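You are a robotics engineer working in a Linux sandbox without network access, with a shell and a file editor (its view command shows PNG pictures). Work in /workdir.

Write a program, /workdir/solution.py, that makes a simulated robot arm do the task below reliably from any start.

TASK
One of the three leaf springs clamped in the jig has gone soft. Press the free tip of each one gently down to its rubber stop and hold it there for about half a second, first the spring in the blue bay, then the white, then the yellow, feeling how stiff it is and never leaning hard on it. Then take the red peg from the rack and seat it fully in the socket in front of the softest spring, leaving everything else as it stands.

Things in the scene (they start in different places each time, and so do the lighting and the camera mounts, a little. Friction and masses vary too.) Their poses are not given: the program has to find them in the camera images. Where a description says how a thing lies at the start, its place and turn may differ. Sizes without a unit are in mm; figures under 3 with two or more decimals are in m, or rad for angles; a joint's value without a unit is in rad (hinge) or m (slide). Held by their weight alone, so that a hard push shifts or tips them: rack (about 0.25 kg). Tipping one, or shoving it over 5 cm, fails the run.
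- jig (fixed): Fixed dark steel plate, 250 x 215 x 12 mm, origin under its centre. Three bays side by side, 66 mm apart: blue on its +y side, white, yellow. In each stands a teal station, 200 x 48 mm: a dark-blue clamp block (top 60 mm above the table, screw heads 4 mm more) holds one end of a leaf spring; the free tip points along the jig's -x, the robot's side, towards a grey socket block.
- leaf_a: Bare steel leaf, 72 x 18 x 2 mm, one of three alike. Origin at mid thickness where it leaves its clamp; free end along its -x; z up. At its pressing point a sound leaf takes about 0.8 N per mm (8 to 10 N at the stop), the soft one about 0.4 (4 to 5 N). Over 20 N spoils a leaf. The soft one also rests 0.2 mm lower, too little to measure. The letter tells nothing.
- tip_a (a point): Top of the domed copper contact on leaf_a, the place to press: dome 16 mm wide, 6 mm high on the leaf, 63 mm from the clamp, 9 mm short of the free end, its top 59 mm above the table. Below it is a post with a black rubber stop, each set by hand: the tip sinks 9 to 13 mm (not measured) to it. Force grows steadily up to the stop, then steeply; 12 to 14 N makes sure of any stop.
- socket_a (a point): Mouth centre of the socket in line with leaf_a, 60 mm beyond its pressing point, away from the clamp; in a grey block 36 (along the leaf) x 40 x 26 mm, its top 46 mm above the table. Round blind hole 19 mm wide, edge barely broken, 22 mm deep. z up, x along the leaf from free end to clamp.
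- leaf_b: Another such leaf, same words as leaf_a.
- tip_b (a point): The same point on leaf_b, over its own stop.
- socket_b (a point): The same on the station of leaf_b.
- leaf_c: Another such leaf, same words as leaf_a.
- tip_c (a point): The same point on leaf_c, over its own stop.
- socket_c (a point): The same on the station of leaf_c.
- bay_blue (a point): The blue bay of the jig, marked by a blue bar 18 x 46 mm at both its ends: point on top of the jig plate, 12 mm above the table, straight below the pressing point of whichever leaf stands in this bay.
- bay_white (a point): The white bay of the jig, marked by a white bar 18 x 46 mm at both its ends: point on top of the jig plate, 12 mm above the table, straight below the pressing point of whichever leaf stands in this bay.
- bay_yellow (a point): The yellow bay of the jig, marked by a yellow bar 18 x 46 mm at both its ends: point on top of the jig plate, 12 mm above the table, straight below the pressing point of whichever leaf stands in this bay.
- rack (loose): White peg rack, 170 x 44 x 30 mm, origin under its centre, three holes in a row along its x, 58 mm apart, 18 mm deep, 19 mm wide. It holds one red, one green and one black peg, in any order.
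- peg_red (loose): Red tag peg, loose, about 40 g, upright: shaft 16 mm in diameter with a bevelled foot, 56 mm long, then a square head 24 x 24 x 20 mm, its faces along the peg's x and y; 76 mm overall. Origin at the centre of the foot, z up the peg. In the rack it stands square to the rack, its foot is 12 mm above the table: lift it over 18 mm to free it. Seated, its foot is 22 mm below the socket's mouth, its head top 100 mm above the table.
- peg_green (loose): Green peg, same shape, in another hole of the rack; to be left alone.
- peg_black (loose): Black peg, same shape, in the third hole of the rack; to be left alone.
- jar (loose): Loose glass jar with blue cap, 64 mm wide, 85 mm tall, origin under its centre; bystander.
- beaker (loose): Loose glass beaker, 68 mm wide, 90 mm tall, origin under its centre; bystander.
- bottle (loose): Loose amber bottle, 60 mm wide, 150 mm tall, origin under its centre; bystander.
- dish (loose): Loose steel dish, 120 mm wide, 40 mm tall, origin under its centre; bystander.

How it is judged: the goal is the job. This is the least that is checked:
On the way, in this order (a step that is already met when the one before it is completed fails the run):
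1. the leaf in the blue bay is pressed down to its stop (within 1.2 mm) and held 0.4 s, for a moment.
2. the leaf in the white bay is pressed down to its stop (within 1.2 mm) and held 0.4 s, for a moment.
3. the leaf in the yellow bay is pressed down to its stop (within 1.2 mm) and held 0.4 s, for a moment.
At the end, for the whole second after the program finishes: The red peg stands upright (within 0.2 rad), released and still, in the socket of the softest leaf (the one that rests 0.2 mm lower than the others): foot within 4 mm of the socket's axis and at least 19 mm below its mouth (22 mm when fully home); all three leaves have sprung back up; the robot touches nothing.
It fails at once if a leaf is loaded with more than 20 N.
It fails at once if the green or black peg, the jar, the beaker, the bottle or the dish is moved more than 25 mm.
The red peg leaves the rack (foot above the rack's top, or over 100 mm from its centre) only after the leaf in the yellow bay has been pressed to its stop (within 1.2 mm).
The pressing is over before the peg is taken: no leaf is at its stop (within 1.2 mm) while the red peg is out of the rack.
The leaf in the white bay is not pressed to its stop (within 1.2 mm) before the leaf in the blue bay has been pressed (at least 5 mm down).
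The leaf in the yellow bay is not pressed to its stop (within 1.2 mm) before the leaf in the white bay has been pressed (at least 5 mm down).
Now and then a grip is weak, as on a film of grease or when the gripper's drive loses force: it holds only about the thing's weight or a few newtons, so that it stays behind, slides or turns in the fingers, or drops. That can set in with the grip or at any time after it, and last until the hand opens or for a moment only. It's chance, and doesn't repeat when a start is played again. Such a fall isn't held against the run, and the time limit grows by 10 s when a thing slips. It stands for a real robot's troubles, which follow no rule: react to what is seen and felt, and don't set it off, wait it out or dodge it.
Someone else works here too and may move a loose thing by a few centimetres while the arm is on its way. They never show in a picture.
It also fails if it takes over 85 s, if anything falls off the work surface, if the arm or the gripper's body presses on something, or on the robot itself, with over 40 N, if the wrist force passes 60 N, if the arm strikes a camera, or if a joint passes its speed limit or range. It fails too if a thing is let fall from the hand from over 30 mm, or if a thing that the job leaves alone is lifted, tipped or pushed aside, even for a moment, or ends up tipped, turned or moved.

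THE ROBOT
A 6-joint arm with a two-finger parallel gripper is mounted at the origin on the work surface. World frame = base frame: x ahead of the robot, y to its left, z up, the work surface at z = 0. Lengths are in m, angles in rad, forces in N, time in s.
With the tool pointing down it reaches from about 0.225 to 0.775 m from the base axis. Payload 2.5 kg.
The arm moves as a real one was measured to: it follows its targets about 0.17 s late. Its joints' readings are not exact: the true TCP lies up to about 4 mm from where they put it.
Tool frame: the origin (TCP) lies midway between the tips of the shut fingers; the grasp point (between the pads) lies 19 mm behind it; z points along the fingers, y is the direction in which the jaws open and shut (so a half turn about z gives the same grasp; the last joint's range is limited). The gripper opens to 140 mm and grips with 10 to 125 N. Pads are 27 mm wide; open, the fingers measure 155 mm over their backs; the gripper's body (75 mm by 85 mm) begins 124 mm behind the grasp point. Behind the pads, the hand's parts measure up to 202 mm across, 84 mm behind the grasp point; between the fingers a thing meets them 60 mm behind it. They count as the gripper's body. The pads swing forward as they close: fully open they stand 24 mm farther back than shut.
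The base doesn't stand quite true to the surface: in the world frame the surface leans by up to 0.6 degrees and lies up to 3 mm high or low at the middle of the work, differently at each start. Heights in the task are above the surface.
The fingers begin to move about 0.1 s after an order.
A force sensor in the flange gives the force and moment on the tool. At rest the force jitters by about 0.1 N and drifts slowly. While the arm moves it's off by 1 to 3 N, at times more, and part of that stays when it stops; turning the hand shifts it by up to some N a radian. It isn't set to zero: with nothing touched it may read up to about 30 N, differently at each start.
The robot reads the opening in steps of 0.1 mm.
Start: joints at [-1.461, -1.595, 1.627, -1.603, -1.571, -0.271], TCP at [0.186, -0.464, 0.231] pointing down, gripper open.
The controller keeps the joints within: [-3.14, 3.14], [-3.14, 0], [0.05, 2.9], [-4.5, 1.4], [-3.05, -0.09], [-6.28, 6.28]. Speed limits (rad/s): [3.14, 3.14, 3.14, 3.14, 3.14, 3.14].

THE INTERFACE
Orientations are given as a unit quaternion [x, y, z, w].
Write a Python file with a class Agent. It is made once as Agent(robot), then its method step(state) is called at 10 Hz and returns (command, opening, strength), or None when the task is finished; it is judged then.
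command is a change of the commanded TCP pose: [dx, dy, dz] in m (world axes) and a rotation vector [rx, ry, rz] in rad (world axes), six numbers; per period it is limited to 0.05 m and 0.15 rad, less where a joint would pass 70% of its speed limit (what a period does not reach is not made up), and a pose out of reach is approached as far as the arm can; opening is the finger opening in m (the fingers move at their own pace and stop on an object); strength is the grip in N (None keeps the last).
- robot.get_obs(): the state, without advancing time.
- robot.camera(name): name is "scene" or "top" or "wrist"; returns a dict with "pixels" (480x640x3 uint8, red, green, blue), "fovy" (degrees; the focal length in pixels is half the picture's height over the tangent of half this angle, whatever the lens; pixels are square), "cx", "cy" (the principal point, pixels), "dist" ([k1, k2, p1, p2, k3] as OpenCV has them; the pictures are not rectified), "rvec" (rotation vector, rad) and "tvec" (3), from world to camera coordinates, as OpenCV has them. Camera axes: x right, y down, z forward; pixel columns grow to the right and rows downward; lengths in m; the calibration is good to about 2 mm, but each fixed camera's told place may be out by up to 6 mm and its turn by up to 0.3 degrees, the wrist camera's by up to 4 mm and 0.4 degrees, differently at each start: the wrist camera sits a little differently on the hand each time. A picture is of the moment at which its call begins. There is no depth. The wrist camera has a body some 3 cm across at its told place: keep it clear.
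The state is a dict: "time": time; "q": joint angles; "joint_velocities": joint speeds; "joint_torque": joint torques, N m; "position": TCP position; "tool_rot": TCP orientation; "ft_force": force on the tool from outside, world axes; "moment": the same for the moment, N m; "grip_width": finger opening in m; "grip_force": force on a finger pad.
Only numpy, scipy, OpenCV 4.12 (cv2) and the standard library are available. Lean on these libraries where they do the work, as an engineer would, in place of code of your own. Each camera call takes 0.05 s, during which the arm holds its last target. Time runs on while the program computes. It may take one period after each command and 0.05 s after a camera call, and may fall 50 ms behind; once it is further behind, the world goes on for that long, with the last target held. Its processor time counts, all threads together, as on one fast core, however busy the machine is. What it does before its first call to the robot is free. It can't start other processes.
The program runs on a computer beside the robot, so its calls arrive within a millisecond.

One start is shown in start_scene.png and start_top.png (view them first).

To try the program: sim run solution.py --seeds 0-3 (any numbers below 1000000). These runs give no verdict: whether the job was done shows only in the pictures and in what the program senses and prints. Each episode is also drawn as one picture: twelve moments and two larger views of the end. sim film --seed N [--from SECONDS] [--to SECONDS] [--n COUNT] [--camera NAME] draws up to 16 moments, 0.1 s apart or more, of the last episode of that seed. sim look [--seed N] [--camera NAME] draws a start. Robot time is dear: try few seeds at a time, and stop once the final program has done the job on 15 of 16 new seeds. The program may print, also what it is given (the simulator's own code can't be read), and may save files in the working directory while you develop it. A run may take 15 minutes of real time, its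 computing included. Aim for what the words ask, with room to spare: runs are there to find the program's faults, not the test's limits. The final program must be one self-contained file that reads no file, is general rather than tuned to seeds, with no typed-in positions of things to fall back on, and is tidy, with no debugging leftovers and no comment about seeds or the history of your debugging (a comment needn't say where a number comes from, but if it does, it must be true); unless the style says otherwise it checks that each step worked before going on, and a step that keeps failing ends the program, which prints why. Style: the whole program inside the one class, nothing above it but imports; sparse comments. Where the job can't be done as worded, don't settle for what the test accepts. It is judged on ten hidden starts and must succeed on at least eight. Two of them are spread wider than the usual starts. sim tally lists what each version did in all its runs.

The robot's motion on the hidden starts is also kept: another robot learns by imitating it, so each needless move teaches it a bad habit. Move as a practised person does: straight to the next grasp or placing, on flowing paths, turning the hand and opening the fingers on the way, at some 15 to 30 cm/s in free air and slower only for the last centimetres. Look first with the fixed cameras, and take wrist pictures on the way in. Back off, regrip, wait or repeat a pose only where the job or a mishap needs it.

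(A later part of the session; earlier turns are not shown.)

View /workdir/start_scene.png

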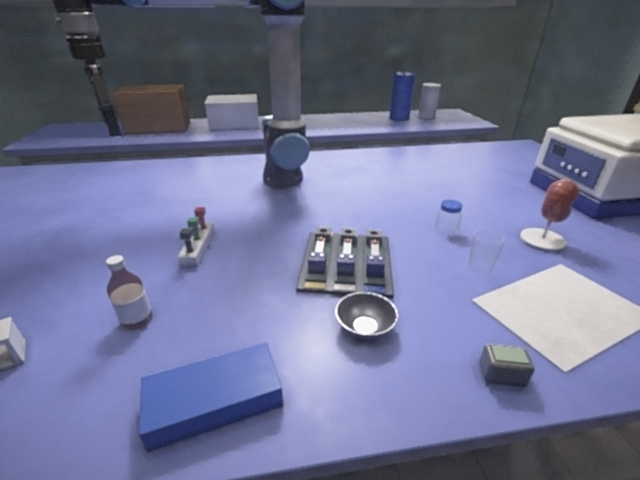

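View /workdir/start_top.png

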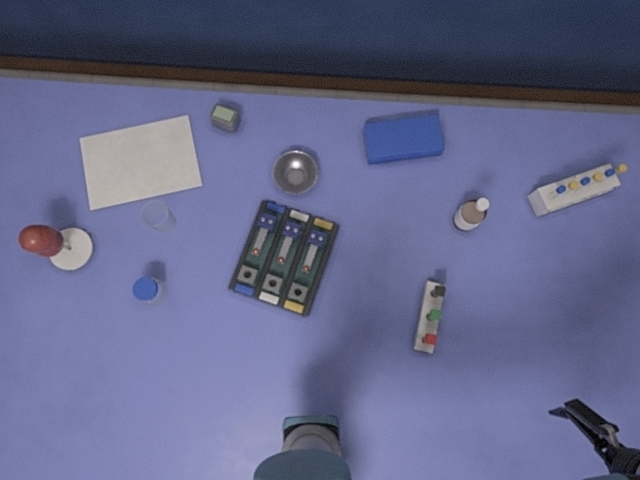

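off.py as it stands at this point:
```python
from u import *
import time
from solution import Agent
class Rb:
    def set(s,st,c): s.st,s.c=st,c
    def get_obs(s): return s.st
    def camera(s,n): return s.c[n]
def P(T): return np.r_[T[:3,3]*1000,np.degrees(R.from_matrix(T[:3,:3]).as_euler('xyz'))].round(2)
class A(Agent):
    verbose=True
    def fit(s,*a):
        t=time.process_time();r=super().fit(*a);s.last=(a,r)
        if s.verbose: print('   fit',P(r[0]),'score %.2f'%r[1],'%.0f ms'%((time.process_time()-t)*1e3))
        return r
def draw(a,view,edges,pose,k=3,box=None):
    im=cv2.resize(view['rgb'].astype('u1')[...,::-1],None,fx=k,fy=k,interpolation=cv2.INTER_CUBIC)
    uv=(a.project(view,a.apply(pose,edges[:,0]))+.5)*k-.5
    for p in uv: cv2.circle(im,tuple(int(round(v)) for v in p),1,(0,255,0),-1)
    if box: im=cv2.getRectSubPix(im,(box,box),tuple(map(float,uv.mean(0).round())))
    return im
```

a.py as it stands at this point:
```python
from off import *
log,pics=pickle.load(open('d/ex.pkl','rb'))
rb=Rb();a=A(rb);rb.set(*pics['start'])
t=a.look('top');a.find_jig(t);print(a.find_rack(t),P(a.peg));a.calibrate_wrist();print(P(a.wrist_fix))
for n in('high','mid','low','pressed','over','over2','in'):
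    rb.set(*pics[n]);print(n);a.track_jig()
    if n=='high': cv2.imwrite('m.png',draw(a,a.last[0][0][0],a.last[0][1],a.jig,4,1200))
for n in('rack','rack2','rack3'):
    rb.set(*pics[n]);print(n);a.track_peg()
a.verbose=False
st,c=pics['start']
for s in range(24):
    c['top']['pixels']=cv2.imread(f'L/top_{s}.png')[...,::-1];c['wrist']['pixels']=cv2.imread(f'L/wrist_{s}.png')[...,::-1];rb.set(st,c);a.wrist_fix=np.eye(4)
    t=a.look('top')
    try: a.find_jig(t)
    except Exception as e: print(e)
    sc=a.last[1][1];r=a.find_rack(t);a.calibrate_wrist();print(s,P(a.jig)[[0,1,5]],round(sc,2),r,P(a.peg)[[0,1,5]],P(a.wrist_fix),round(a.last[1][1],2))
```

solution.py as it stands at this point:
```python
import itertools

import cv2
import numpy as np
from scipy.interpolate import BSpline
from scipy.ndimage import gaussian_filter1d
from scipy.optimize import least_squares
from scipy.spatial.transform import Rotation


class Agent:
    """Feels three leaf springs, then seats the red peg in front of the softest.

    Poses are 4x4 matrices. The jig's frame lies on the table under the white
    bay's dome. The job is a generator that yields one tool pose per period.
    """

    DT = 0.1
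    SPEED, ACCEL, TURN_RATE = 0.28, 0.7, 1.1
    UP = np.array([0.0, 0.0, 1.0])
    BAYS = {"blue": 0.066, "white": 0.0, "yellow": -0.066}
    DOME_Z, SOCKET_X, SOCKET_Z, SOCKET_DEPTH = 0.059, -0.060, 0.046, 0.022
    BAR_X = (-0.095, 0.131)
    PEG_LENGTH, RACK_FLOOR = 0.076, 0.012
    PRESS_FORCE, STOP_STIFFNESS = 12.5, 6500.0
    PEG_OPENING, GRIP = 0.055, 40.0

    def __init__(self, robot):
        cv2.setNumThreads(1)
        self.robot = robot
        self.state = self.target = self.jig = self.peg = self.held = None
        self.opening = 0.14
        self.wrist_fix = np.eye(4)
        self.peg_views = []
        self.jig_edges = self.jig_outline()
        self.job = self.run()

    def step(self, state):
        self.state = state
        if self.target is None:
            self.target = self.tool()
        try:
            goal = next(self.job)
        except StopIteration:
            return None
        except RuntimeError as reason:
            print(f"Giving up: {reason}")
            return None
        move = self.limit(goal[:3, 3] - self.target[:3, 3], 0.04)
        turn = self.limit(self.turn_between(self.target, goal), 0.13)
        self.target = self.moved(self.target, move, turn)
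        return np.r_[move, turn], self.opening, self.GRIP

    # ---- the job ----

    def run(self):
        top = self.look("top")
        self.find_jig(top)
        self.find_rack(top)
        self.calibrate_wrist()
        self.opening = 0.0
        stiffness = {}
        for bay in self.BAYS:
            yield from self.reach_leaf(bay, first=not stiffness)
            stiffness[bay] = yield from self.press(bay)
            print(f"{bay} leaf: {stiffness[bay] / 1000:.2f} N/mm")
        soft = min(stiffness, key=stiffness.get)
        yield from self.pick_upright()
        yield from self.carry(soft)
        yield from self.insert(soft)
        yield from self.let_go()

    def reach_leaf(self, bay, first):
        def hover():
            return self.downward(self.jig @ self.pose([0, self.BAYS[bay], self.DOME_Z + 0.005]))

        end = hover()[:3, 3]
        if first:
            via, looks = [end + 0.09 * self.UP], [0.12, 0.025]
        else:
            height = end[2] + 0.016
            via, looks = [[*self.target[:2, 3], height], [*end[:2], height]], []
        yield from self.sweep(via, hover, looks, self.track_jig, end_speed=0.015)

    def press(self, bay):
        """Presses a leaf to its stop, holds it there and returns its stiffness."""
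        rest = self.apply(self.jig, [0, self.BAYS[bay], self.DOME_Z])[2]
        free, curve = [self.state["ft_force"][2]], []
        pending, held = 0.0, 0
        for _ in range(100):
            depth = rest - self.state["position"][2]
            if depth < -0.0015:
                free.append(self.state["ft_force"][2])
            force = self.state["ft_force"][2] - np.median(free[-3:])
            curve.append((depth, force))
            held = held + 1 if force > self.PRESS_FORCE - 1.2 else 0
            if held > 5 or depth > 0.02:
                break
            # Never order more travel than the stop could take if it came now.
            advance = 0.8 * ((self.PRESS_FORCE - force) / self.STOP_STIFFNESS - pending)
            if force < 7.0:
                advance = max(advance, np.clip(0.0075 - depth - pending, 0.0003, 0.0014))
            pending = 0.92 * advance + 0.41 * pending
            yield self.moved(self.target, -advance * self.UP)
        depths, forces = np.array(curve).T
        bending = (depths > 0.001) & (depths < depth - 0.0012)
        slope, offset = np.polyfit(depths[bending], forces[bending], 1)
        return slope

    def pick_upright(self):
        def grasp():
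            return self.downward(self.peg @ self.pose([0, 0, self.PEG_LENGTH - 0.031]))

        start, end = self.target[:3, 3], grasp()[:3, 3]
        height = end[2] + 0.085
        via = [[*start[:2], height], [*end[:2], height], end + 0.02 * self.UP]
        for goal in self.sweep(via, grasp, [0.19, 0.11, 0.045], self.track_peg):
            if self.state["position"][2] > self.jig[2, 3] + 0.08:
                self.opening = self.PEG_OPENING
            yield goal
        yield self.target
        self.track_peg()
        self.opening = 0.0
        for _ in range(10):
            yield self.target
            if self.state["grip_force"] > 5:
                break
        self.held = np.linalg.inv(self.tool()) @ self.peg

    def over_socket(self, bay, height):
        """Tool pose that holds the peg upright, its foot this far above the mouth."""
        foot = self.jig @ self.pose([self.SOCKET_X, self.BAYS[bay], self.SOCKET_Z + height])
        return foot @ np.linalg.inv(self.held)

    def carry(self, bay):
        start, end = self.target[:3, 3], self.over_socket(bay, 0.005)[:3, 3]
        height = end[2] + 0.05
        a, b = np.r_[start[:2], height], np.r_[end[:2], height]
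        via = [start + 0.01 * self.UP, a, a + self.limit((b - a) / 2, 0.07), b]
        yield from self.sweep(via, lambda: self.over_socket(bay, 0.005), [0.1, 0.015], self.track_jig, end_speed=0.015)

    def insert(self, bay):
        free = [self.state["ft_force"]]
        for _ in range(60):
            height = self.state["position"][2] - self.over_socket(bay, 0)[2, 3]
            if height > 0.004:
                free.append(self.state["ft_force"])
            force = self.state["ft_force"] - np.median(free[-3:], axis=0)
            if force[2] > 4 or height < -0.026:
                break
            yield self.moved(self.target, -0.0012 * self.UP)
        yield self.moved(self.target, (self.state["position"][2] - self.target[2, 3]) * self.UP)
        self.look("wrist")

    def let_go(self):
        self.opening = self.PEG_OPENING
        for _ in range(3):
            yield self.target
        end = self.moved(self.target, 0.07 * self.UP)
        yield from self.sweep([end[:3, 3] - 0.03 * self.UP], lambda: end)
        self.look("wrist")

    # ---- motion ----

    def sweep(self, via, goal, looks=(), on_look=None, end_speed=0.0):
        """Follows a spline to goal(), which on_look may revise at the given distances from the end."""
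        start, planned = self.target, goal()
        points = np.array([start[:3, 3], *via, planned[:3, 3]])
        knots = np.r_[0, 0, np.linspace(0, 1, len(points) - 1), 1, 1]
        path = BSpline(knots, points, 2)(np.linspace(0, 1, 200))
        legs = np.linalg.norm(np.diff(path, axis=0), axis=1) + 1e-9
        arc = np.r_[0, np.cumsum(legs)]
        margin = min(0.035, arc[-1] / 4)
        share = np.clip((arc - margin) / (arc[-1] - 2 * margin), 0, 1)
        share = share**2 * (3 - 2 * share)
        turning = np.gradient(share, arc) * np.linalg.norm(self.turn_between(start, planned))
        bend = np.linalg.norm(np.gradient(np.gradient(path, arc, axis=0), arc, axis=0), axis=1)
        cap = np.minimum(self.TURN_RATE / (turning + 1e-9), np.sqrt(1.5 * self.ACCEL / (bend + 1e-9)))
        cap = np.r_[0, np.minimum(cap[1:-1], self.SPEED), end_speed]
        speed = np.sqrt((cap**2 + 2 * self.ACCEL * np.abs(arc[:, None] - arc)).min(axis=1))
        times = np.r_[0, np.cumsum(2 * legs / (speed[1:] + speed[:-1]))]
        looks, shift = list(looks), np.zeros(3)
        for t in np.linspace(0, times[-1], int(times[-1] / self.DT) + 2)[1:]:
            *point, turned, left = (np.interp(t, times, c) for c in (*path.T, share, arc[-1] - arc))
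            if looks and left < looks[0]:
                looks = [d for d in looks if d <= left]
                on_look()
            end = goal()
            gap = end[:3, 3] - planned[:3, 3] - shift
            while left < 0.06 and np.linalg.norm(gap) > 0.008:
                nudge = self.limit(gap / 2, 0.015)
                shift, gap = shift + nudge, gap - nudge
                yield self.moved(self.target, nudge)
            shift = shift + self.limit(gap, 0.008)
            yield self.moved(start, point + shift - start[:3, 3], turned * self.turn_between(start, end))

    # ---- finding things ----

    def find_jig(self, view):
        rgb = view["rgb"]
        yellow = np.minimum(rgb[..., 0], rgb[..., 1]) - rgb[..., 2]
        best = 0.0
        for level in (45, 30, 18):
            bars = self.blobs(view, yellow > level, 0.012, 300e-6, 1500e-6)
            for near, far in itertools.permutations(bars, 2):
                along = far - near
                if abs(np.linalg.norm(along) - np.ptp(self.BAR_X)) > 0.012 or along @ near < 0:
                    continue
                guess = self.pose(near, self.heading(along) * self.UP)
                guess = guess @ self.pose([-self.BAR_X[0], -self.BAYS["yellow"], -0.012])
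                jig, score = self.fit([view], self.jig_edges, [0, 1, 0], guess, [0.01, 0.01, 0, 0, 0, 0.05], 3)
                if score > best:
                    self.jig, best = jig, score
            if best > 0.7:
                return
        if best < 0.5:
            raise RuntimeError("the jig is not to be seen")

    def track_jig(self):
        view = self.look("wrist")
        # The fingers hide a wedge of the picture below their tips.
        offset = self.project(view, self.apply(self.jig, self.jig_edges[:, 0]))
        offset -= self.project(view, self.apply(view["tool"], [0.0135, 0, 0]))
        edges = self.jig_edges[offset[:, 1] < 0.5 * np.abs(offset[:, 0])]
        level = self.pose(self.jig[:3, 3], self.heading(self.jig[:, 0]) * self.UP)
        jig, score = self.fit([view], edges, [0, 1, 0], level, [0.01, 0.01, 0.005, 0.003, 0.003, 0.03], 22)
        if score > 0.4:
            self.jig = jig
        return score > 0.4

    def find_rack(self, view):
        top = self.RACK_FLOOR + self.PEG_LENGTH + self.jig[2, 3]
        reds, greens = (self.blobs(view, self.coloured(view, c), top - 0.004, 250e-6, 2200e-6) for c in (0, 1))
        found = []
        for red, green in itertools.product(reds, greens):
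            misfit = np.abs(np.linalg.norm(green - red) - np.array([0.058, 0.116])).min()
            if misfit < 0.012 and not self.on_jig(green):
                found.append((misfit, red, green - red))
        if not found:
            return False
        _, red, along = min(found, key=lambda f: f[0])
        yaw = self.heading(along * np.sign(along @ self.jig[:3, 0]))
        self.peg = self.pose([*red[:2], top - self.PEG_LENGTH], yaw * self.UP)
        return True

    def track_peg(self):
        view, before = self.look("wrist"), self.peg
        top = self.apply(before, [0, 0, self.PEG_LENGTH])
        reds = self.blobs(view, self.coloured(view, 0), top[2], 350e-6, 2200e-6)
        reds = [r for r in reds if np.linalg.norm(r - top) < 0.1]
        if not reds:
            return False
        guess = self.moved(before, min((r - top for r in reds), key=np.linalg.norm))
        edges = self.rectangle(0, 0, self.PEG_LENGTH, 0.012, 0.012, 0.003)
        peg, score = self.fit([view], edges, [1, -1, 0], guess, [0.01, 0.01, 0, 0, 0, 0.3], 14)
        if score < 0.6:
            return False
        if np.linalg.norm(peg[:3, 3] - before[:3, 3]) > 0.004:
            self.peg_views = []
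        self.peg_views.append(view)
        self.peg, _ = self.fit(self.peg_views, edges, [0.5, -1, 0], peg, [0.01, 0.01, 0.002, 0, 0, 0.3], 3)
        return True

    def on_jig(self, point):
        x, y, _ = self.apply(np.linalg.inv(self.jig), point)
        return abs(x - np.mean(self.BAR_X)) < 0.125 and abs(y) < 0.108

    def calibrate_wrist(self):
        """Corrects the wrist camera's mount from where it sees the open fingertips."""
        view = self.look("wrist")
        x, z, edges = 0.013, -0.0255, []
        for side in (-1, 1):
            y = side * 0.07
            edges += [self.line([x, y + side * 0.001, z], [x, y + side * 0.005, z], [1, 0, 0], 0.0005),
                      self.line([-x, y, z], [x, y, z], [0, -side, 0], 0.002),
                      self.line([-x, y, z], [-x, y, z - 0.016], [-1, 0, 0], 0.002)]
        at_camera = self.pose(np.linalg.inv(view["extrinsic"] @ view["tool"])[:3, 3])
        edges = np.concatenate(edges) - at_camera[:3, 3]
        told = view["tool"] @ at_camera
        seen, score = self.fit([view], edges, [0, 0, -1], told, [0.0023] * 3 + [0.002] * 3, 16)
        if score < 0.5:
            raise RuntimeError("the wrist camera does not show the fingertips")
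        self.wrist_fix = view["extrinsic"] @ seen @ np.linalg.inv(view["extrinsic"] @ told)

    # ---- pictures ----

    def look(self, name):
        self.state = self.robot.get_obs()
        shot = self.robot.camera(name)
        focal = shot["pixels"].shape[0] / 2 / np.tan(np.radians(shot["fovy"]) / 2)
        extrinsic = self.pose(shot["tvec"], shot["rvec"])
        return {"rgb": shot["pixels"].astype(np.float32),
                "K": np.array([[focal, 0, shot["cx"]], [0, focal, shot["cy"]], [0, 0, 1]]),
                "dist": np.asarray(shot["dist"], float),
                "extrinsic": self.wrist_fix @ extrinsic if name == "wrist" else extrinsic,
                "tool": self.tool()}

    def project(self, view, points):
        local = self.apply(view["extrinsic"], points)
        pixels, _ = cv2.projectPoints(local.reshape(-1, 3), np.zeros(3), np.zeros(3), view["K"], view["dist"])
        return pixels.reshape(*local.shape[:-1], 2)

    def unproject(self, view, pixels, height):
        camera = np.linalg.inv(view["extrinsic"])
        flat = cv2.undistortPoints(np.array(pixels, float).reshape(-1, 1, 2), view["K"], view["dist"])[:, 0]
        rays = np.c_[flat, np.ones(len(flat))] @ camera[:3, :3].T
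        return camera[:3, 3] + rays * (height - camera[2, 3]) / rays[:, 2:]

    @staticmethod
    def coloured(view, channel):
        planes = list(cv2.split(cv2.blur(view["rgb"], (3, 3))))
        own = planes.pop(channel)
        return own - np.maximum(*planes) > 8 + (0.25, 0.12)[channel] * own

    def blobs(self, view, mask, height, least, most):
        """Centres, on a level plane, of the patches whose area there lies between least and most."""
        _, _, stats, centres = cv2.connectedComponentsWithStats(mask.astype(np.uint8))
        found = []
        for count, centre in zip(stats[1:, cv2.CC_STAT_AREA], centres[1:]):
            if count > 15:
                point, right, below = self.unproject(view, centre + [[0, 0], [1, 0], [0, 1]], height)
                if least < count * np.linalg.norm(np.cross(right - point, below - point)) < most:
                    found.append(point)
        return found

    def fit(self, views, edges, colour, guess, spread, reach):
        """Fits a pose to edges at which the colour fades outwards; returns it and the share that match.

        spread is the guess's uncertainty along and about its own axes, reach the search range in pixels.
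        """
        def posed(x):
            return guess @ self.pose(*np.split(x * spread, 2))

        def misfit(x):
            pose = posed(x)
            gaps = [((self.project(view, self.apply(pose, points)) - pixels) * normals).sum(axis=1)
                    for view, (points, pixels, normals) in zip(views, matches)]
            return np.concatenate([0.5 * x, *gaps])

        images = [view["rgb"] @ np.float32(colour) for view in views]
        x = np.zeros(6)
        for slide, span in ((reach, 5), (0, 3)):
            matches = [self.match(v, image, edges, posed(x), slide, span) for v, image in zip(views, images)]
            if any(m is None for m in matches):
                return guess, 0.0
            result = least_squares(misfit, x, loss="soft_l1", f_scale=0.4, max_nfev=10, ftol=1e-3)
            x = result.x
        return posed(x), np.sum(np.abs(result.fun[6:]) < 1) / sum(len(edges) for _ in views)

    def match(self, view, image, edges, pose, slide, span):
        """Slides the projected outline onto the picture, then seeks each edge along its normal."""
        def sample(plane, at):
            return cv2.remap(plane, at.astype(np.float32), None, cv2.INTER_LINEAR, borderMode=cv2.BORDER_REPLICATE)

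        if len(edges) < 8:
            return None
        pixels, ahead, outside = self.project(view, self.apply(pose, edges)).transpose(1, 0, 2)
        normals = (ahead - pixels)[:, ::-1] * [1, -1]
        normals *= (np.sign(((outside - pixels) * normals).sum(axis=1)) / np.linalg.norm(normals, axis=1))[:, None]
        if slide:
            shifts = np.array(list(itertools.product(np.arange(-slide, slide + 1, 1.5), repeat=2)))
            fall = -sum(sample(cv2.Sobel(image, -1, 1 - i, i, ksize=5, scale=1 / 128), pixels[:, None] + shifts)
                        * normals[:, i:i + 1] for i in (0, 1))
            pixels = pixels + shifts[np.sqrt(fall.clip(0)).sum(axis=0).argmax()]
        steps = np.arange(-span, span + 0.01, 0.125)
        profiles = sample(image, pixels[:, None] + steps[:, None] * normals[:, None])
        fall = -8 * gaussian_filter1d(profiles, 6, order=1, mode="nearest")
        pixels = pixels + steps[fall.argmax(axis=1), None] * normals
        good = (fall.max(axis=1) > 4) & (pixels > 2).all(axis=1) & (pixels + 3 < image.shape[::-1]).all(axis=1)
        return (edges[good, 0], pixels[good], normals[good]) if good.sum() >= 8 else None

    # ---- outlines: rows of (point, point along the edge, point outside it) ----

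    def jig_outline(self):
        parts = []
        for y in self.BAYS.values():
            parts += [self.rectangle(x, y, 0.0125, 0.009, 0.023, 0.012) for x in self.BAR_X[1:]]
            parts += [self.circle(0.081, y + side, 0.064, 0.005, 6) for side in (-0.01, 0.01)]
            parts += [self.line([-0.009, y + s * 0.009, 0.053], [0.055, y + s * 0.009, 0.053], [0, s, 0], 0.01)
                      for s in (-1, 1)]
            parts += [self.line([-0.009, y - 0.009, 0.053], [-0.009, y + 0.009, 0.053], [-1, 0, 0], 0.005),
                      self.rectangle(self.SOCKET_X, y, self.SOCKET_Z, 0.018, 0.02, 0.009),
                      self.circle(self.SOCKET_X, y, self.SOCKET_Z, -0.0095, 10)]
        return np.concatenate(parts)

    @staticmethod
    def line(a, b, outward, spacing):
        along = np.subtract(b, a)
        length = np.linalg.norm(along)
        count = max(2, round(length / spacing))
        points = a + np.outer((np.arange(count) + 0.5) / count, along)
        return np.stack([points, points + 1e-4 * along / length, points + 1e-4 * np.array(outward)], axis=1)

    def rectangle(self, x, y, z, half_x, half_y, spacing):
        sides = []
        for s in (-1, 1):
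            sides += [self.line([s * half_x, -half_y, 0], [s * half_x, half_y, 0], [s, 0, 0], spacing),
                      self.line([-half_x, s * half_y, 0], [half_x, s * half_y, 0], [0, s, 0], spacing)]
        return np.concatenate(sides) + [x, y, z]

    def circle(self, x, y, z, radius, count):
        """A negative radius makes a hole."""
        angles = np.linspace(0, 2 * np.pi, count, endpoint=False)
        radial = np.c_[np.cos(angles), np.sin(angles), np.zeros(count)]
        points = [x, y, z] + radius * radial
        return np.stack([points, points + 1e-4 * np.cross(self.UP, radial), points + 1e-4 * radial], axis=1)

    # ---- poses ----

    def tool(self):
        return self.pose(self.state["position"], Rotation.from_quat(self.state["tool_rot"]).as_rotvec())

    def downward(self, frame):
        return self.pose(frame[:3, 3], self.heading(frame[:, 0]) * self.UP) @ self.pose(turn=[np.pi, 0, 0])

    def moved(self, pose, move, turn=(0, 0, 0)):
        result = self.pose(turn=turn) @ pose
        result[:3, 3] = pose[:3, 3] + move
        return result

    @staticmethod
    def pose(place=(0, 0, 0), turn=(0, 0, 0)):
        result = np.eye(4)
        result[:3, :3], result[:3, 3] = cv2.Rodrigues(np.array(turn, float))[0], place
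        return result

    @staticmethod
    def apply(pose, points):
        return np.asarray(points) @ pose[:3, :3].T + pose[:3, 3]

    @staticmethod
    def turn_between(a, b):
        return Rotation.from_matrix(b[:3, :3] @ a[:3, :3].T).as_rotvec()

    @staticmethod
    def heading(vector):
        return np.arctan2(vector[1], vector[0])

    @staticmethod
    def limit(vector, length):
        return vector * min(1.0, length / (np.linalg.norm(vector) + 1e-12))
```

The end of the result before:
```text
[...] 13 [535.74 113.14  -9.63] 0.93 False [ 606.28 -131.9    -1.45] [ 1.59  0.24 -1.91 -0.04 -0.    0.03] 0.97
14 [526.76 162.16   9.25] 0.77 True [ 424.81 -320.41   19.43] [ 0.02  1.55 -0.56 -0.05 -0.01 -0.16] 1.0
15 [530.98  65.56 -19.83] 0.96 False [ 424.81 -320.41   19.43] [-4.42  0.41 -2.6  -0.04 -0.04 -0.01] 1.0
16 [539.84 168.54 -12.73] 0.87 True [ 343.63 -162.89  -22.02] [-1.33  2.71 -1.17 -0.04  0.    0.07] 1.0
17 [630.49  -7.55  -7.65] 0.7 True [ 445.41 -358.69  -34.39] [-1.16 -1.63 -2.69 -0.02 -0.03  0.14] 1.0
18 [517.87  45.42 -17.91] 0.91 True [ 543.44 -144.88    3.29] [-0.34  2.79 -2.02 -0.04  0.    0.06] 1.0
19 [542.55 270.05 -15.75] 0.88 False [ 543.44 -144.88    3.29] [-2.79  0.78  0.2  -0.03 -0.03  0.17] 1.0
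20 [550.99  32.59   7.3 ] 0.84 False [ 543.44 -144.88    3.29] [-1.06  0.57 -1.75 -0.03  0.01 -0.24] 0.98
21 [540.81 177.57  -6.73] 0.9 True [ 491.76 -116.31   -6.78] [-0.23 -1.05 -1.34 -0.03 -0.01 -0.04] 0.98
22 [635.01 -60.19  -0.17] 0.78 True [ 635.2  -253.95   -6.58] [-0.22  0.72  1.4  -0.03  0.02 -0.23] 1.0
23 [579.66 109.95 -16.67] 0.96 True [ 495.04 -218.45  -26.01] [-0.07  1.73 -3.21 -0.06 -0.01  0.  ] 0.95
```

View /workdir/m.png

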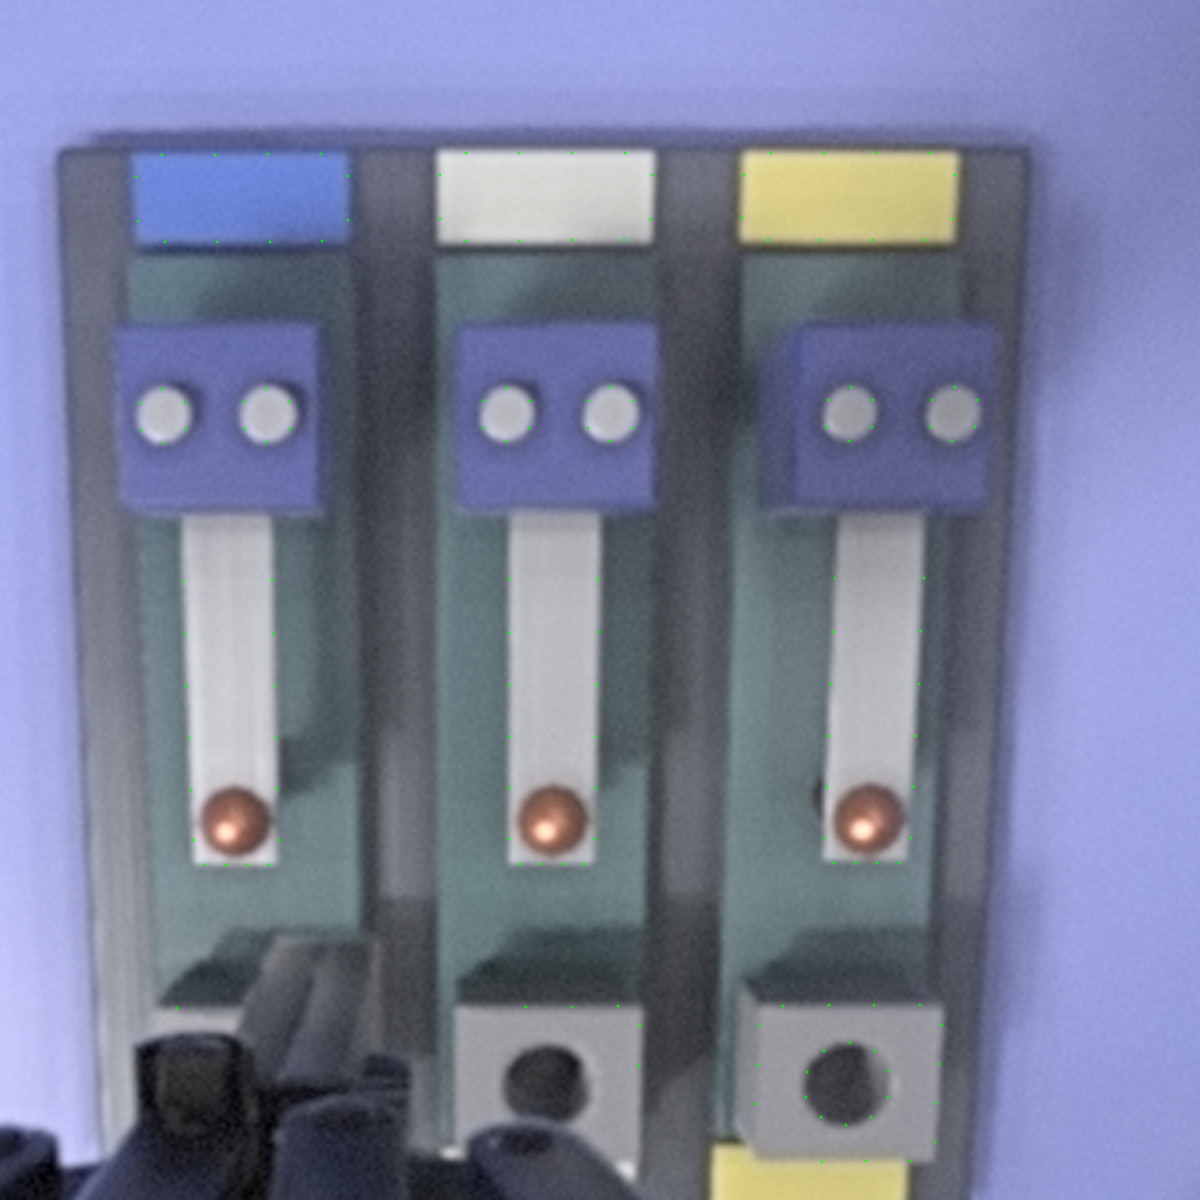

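```bash
cd /workdir; for s in $(seq 24 79); do p=$(sim look --seed $s --camera top | awk '{print $2}'); mv $p L/top_$s.png; done
cat > a.py <<'E'
from off import *
rows=[]
for s in range(80):
    im=cv2.blur(cv2.imread(f'L/top_{s}.png')[...,::-1].astype('f4'),(3,3))[190:400,340:540]
    g=im[...,1]-(im[...,0]+im[...,2])/2;r=im[...,0]-im[...,1:].max(-1)
    i=np.unravel_index(g.argmax(),g.shape);g=im[...,1]-np.maximum(im[...,0],im[...,2]-10);i=np.unravel_index(g.argmax(),g.shape);j=np.unravel_index(r.argmax(),g.shape)
    rows.append((g.max(),s,im[i].round(),im[j].round(),np.hypot(i[0]-j[0],i[1]-j[1]).round()))
for r in sorted(rows)[:14]+sorted(rows)[-3:]: print(*r)
E
python3 a.py
```

```text
23.666672 19 [131. 154. 131.] [179. 127. 125.] 49.0
25.333328 39 [120. 145. 117.] [191. 128. 126.] 23.0
26.0 71 [ 83. 112.  96.] [127.  74.  84.] 24.0
27.666672 20 [ 85. 118. 101.] [139.  78.  93.] 25.0
29.333336 30 [117. 147. 119.] [189. 102. 100.] 47.0
29.777779 35 [ 79. 110.  90.] [159.  86.  92.] 49.0
31.666664 40 [ 79. 110.  84.] [153.  72.  75.] 24.0
31.777779 60 [124. 155. 126.] [203. 119. 118.] 48.0
32.666664 41 [ 90. 123. 100.] [158.  78.  86.] 25.0
32.77778 79 [ 88. 121.  98.] [152.  86.  92.] 24.0
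33.33333 53 [118. 151. 118.] [199. 122. 120.] 24.0
33.555557 6 [ 89. 123.  96.] [133.  72.  77.] 24.0
34.111115 69 [ 85. 119.  92.] [142.  73.  75.] 49.0
34.33333 31 [ 72. 106.  76.] [141.  63.  63.] 25.0
49.77777 8 [ 92. 141.  98.] [148.  73.  71.] 49.0
50.55555 22 [ 86. 137.  94.] [165.  73.  73.] 23.0
51.66667 52 [106. 158. 113.] [195.  91.  90.] 24.0
```

```bash
cd /workdir; cat > ed.py <<'E'
import re
def load(): return open('solution.py').read()
def method(name,text):
    s=load();m=re.search(r'(    @staticmethod\n)?    def %s\(.*?\n(?=\n    (def |@|# ----)|\Z)'%name,s,re.S);assert m,name
    open('solution.py','w').write(s[:m.start()]+text.strip('\n')+'\n'+s[m.end():])
def rep(a,b):
    s=load();assert s.count(a)==1,(s.count(a),a);open('solution.py','w').write(s.replace(a,b))
E
cat > e1.py <<'E'
from ed import *
method('find_rack','''
    def find_rack(self, view):
        """Tries each pair of red and green patches as peg heads and checks it against the rack's outline."""
        table, best = self.jig[2, 3], 0.0
        top = table + self.RACK_FLOOR + self.PEG_LENGTH - 0.004
        edges = self.rectangle(0, 0, 0.03, 0.085, 0.022, 0.008)
        for level in (1.0, 1.6, 0.6):
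            reds, greens = (self.blobs(view, self.excess(view, c) > level * least, top, 200e-6, 2200e-6)
                            for c, least in ((0, 28), (1, 11)))
            for red, green, (hole, other) in itertools.product(reds, greens, itertools.permutations(self.HOLES, 2)):
                along = (red - green) * np.sign(hole - other)
                if abs(np.linalg.norm(along) - abs(hole - other)) > 0.012 or along @ self.jig[:3, 0] < 0:
                    continue
                guess = self.pose([*red[:2], table], self.heading(along) * self.UP) @ self.pose([-hole, 0, 0])
                if self.on_jig(guess[:3, 3]):
                    continue
                rack, score = self.fit([view], edges, [1, 0.5, -1], guess, [0.01, 0.01, 0, 0, 0, 0.1], 3)
                if score > max(best, 0.4):
                    self.rack, self.hole, best = rack, hole, score
                    self.peg = rack @ self.pose([hole, 0, self.RACK_FLOOR])
            if best > 0.7:
                break
        return best > 0
''')
method('coloured','''
    @staticmethod
    def excess(view, channel):
        planes = list(cv2.split(cv2.blur(view["rgb"], (3, 3))))
        return planes.pop(channel) - np.maximum(*planes)
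''')
rep('self.coloured(view, 0)','self.excess(view, 0) > 28')
rep('0.012, 0.012, 0.003)','0.0117, 0.0117, 0.003)')
rep('    PRESS_FORCE,','    HOLES = (-0.058, 0.0, 0.058)\n    PRESS_FORCE,')
E
python3 e1.py
cat > t_top.py <<'E'
from off import *
log,pics=pickle.load(open('d/ex.pkl','rb'))
rb=Rb();a=A(rb);a.verbose=False
st,c=pics['start'];ims=[]
for s in range(80):
    c['top']['pixels']=cv2.imread(f'L/top_{s}.png')[...,::-1];rb.set(st,c)
    t=a.look('top');t0=time.process_time()
    try: a.find_jig(t)
    except Exception as e: print(s,e)
    if a.find_rack(t) is False: print(s,'no rack')
    if time.process_time()-t0>.09: print(s,time.process_time()-t0)
    e=np.concatenate([a.rectangle(0,0,.03,.085,.022,.008),a.circle(a.hole,0,.088,.003,4)])
    ims.append(np.hstack([draw(a,t,e,a.rack,1.5,120),draw(a,t,np.concatenate([a.circle(-.06,y,.046,.002,3) for y in a.BAYS.values()]),a.jig,1,120)]))
cv2.imwrite('m.png',np.vstack([np.hstack(ims[i*8:i*8+8]) for i in range(10)]))
E
python3 t_top.py
cat > devtail.py <<'E'

import pickle, time
Base = Agent
class Agent(Base):
    def __init__(s, robot):
        class Rb:
            def get_obs(_): return robot.get_obs()
            def camera(_, n):
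                st = robot.get_obs(); c = robot.camera(n); s.pics.append((s.where(), n, st, c, dict(jig=s.jig, peg=s.peg, held=s.held, wrist_fix=s.wrist_fix, rack=getattr(s,'rack',None), hole=getattr(s,'hole',None)))); return c
        s.pics, s.log, s.fits = [], [], []
        Base.__init__(s, Rb())
    def where(s):
        import sys
        f = sys._getframe(3); return f.f_code.co_name
    def fit(s, *a):
        r = Base.fit(s, *a); import sys
        s.fits.append((s.state['time'], sys._getframe(1).f_code.co_name, r)); return r
    def tamper(s, out, names): return out
    def step(s, st):
        try: out = Base.step(s, st)
        except Exception:
            import traceback; print(traceback.format_exc()); out = None
        g, names = s.job, []
        while g is not None and hasattr(g, 'gi_yieldfrom'):
            names.append(g.__name__); g = g.gi_yieldfrom
        s.log.append(('/'.join(names[1:]), st, s.target.copy(), s.opening))
        if out is None or st['time'] > 83:
            tag = '%d' % (abs(s.pics[0][3]['tvec'][0]) * 1e7 % 100000)
            pickle.dump((s.log, s.pics, s.fits), open('d/r_%s.pkl' % tag, 'wb')); print('tag', tag)
            return None
        return s.tamper(out, names)
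E
cat solution.py devtail.py > dev.py
```

View /workdir/m.png

```text
0 no rack
Traceback (most recent call last):
  File "/workdir/t_top.py", line 12, in <module>
    e=np.concatenate([a.rectangle(0,0,.03,.085,.022,.008),a.circle(a.hole,0,.088,.003,4)])
                                                                   ^^^^^^
AttributeError: 'A' object has no attribute 'hole'
```

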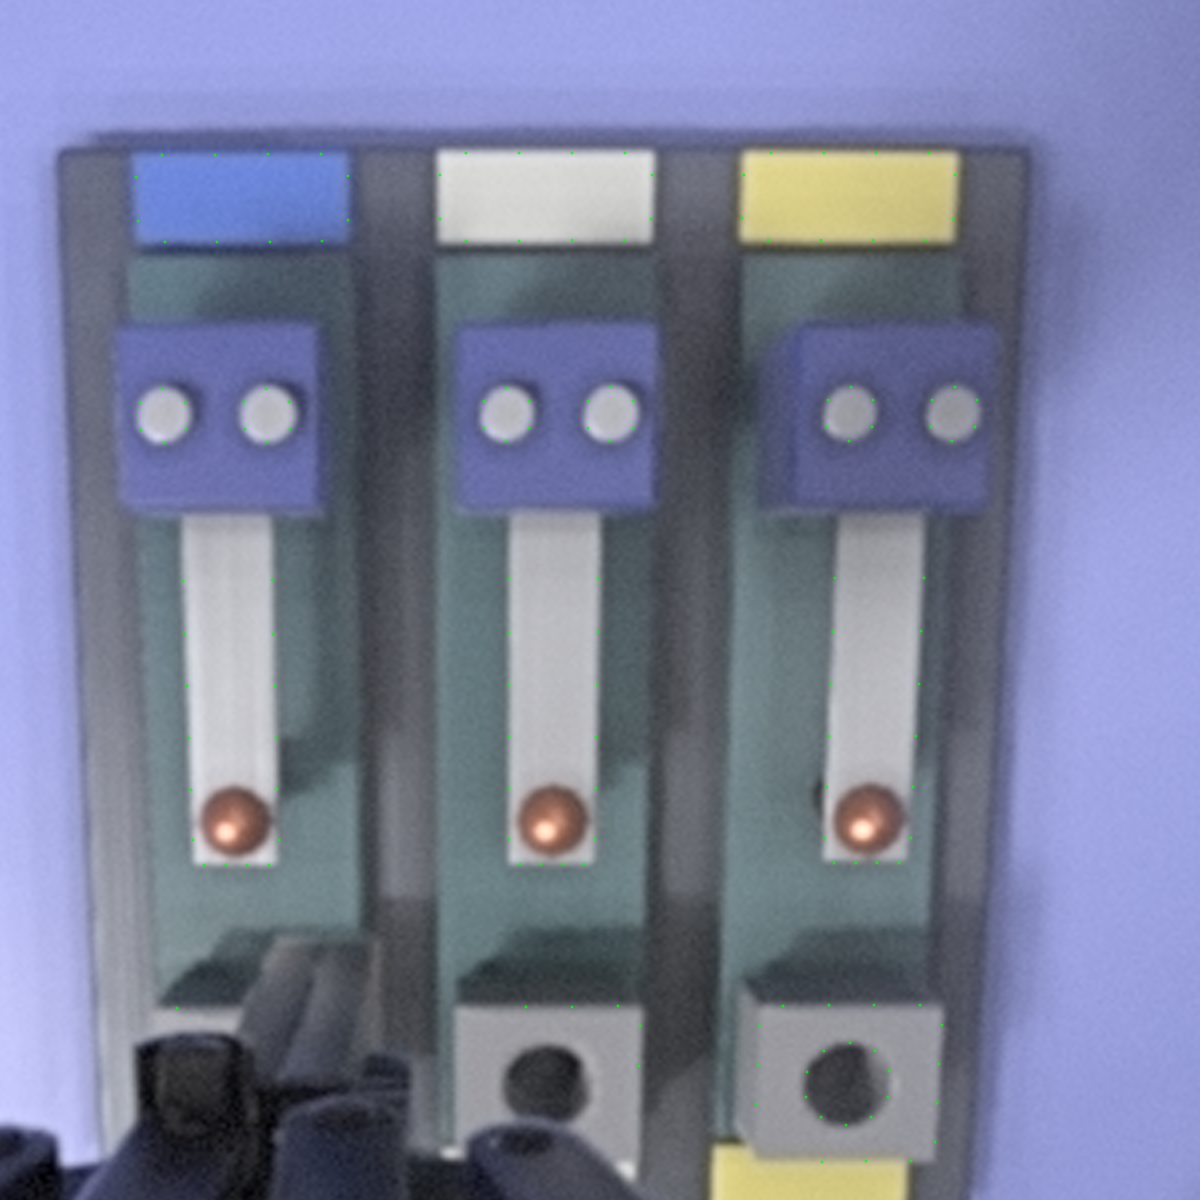

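```bash
cd /workdir; cat > a.py <<'E'
from off import *
log,pics=pickle.load(open('d/ex.pkl','rb'))
rb=Rb();a=A(rb)
st,c=pics['start']
for s in (0,1,19):
    c['top']['pixels']=cv2.imread(f'L/top_{s}.png')[...,::-1];rb.set(st,c)
    t=a.look('top');a.find_jig(t)
    print([a.blobs(t,a.excess(t,ch)>l,.084,200e-6,2200e-6) for ch,l in((0,28),(1,11))])
    print(a.find_rack(t))
E
python3 a.py; grep -n "def " solution.py
```

```text
   fit [569.96 167.79   0.     0.     0.   -17.57] score 0.72 11 ms
[[array([ 0.3595, -0.2409,  0.084 ])], [array([ 0.4761, -0.2535,  0.084 ])]]
   fit [ 417.99 -248.17    0.      0.      0.     -6.59] score 0.20 6 ms
   fit [ 417.99 -248.2     0.      0.      0.     -6.6 ] score 0.20 6 ms
   fit [ 418.03 -248.09    0.      0.      0.     -6.66] score 0.19 6 ms
False
   fit [496.24  31.55   0.     0.     0.    15.5 ] score 0.93 9 ms
[[array([ 0.5104, -0.2157,  0.084 ])], [array([ 0.4027, -0.1807,  0.084 ])]]
   fit [ 456.36 -199.08    0.      0.      0.    -18.68] score 0.96 9 ms
True
   fit [542.55 270.05   0.     0.     0.   -15.75] score 0.88 9 ms
[[array([ 0.3525, -0.2916,  0.084 ])], [array([ 0.4593, -0.3326,  0.084 ])]]
   fit [ 406.75 -313.73    0.      0.      0.    -20.99] score 0.91 6 ms
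True
29:    def __init__(self, robot):
39:    def step(self, state):
57:    def run(self):
74:    def reach_leaf(self, bay, first):
75:        def hover():
86:    def press(self, bay):
111:    def pick_upright(self):
112:        def grasp():
131:    def over_socket(self, bay, height):
136:    def carry(self, bay):
143:    def insert(self, bay):
156:    def let_go(self):
166:    def sweep(self, via, goal, looks=(), on_look=None, end_speed=0.0):
200:    def find_jig(self, view):
220:    def track_jig(self):
232:    def find_rack(self, view):
255:    def track_peg(self):
273:    def on_jig(self, point):
277:    def calibrate_wrist(self):
296:    def look(self, name):
307:    def project(self, view, points):
312:    def unproject(self, view, pixels, height):
319:    def excess(view, channel):
323:    def blobs(self, view, mask, height, least, most):
334:    def fit(self, views, edges, colour, guess, spread, reach):
339:        def posed(x):
342:        def misfit(x):
358:    def match(self, view, image, edges, pose, slide, span):
360:        def sample(plane, at):
382:    def jig_outline(self):
395:    def line(a, b, outward, spacing):
402:    def rectangle(self, x, y, z, half_x, half_y, spacing):
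409:    def circle(self, x, y, z, radius, count):
418:    def tool(self):
421:    def downward(self, frame):
424:    def moved(self, pose, move, turn=(0, 0, 0)):
430:    def pose(place=(0, 0, 0), turn=(0, 0, 0)):
436:    def apply(pose, points):
440:    def turn_between(a, b):
444:    def heading(vector):
448:    def limit(vector, length):
```

```bash
cd /workdir; python3 -c "
from ed import *
rep('[1, 0.5, -1]','[2, 1.5, -2]')"; python3 t_top.py; cat solution.py devtail.py > dev.py
```

View /workdir/m.png

```text
0 no rack
Traceback (most recent call last):
  File "/workdir/t_top.py", line 12, in <module>
    e=np.concatenate([a.rectangle(0,0,.03,.085,.022,.008),a.circle(a.hole,0,.088,.003,4)])
                                                                   ^^^^^^
AttributeError: 'A' object has no attribute 'hole'
```

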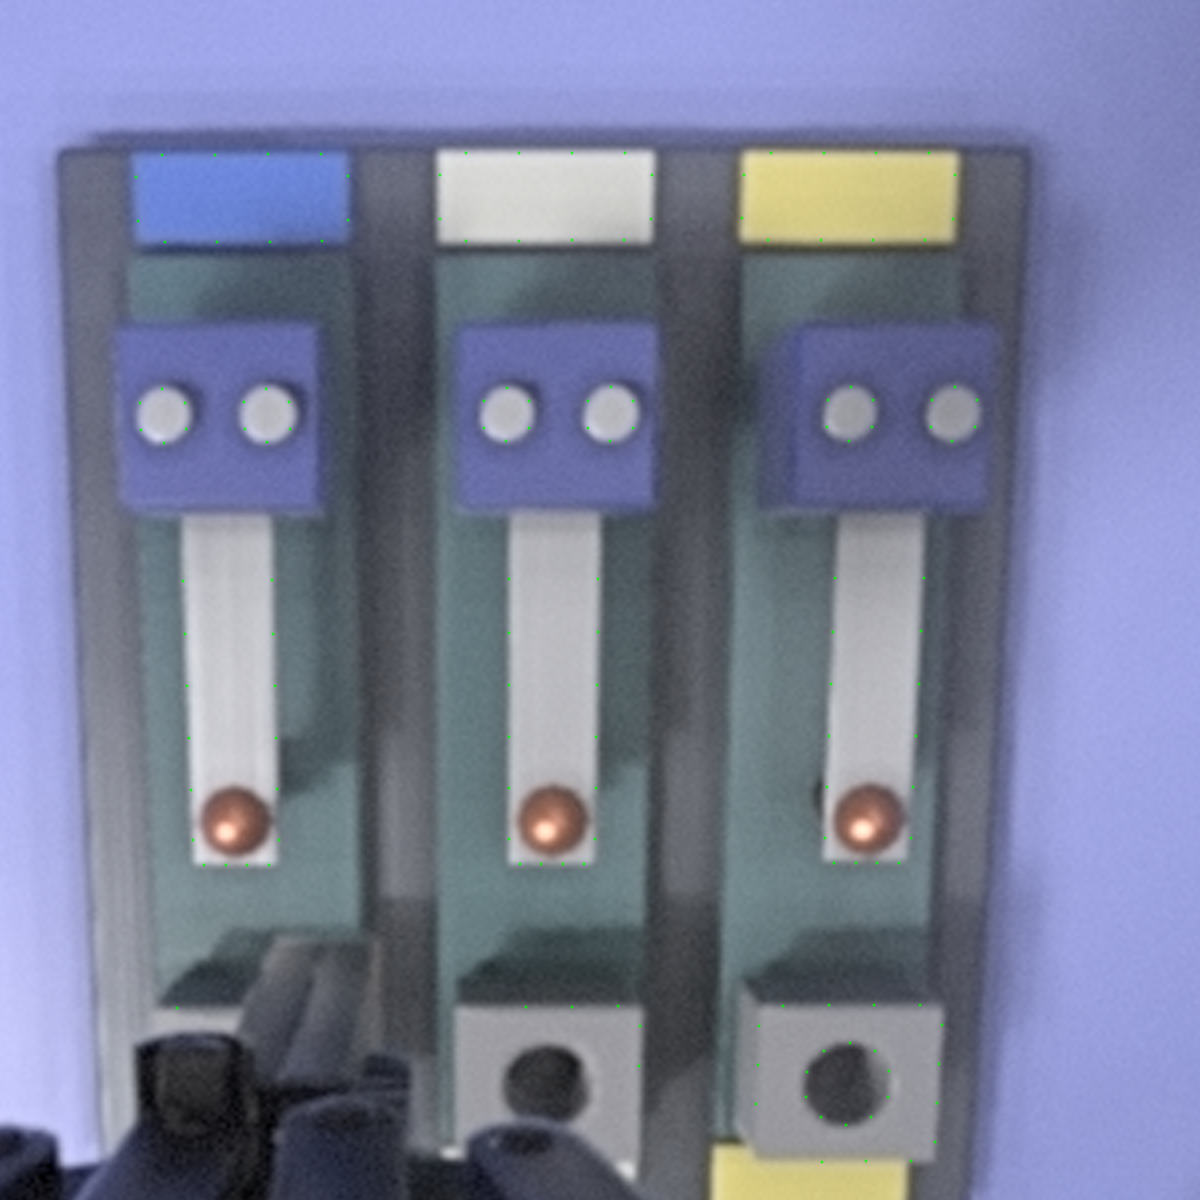

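```bash
cd /workdir; cat > e1.py <<'E'
from ed import *
method('find_rack','''
    def find_rack(self, view):
        """Tries each pair of red and green patches as peg heads and keeps the one with most white under it."""
        table, best = self.jig[2, 3], 0.0
        top = table + self.RACK_FLOOR + self.PEG_LENGTH - 0.004
        surface = list(itertools.product(np.linspace(-0.08, 0.08, 21), (-0.015, 0, 0.015), [0.03]))
        for level in (1.0, 1.6, 0.6):
            reds, greens = (self.blobs(view, self.excess(view, c) > level * least, top, 200e-6, 2200e-6)
                            for c, least in ((0, 28), (1, 11)))
            for red, green, (hole, other) in itertools.product(reds, greens, itertools.permutations(self.HOLES, 2)):
                along = (red - green) * np.sign(hole - other)
                if abs(np.linalg.norm(along) - abs(hole - other)) > 0.012 or along @ self.jig[:3, 0] < 0:
                    continue
                rack = self.pose([*red[:2], table], self.heading(along) * self.UP) @ self.pose([-hole, 0, 0])
                rgb = self.sample(view["rgb"], self.project(view, self.apply(rack, [surface])))[0]
                white = np.mean((rgb.min(axis=1) > 80) & (np.ptp(rgb, axis=1) < 0.17 * rgb.max(axis=1)))
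                if white > max(best, 0.3) and not self.on_jig(rack[:3, 3]):
                    self.rack, self.hole, best = rack, hole, white
                    self.peg = rack @ self.pose([hole, 0, self.RACK_FLOOR])
            if best > 0.5:
                break
        return best > 0
''')
rep('''        def sample(plane, at):
            return cv2.remap(plane, at.astype(np.float32), None, cv2.INTER_LINEAR, borderMode=cv2.BORDER_REPLICATE)

''','')
rep('sum(sample(','sum(self.sample(');rep('= sample(','= self.sample(')
rep('''    @staticmethod
    def excess''','''    @staticmethod
    def sample(image, pixels):
        return cv2.remap(image, pixels.astype(np.float32), None, cv2.INTER_LINEAR, borderMode=cv2.BORDER_REPLICATE)

    @staticmethod
    def excess''')
E
python3 e1.py; python3 t_top.py; cat solution.py devtail.py > dev.py
```

```text
79 the jig is not to be seen
```

View /workdir/m.png

```bash
cd /workdir; cat > a.py <<'E'
from off import *
log,pics=pickle.load(open('d/ex.pkl','rb'))
rb=Rb();a=A(rb)
st,c=pics['start']
c['top']['pixels']=cv2.imread(f'L/top_79.png')[...,::-1];rb.set(st,c)
t=a.look('top');rgb=t['rgb'];y=np.minimum(rgb[...,0],rgb[...,1])-rgb[...,2]
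for l in(45,30,18): print(a.blobs(t,y>l,.012,300e-6,1500e-6))
a.find_jig(t)
E
python3 a.py
```

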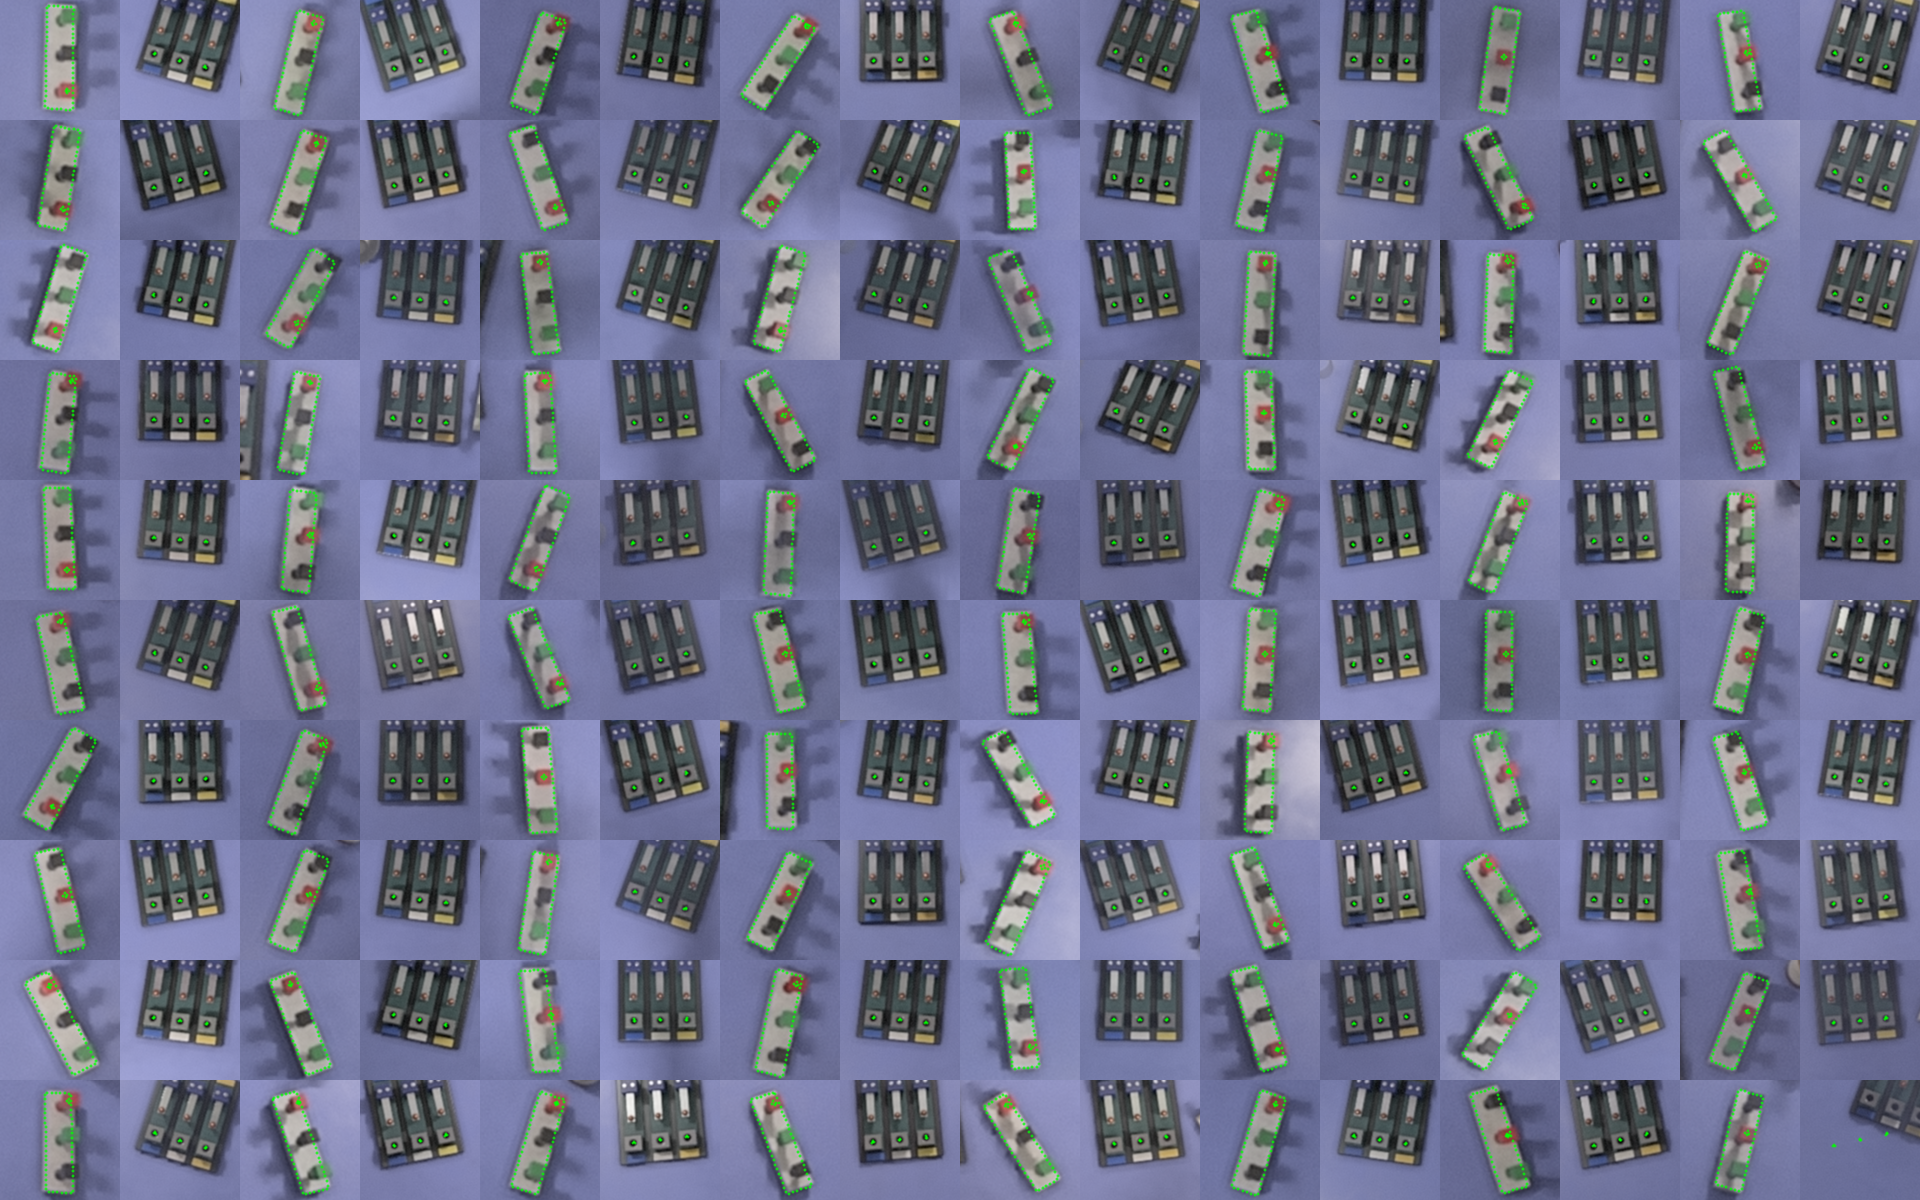

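```text
[]
[array([ 0.6624, -0.0797,  0.012 ])]
[array([ 0.7507, -0.7299,  0.012 ]), array([ 0.7309, -0.6622,  0.012 ]), array([ 0.6622, -0.0791,  0.012 ])]
Traceback (most recent call last):
  File "/workdir/a.py", line 8, in <module>
    a.find_jig(t)
    ~~~~~~~~~~^^^
  File "/workdir/solution.py", line 218, in find_jig
    raise RuntimeError("the jig is not to be seen")
RuntimeError: the jig is not to be seen
```

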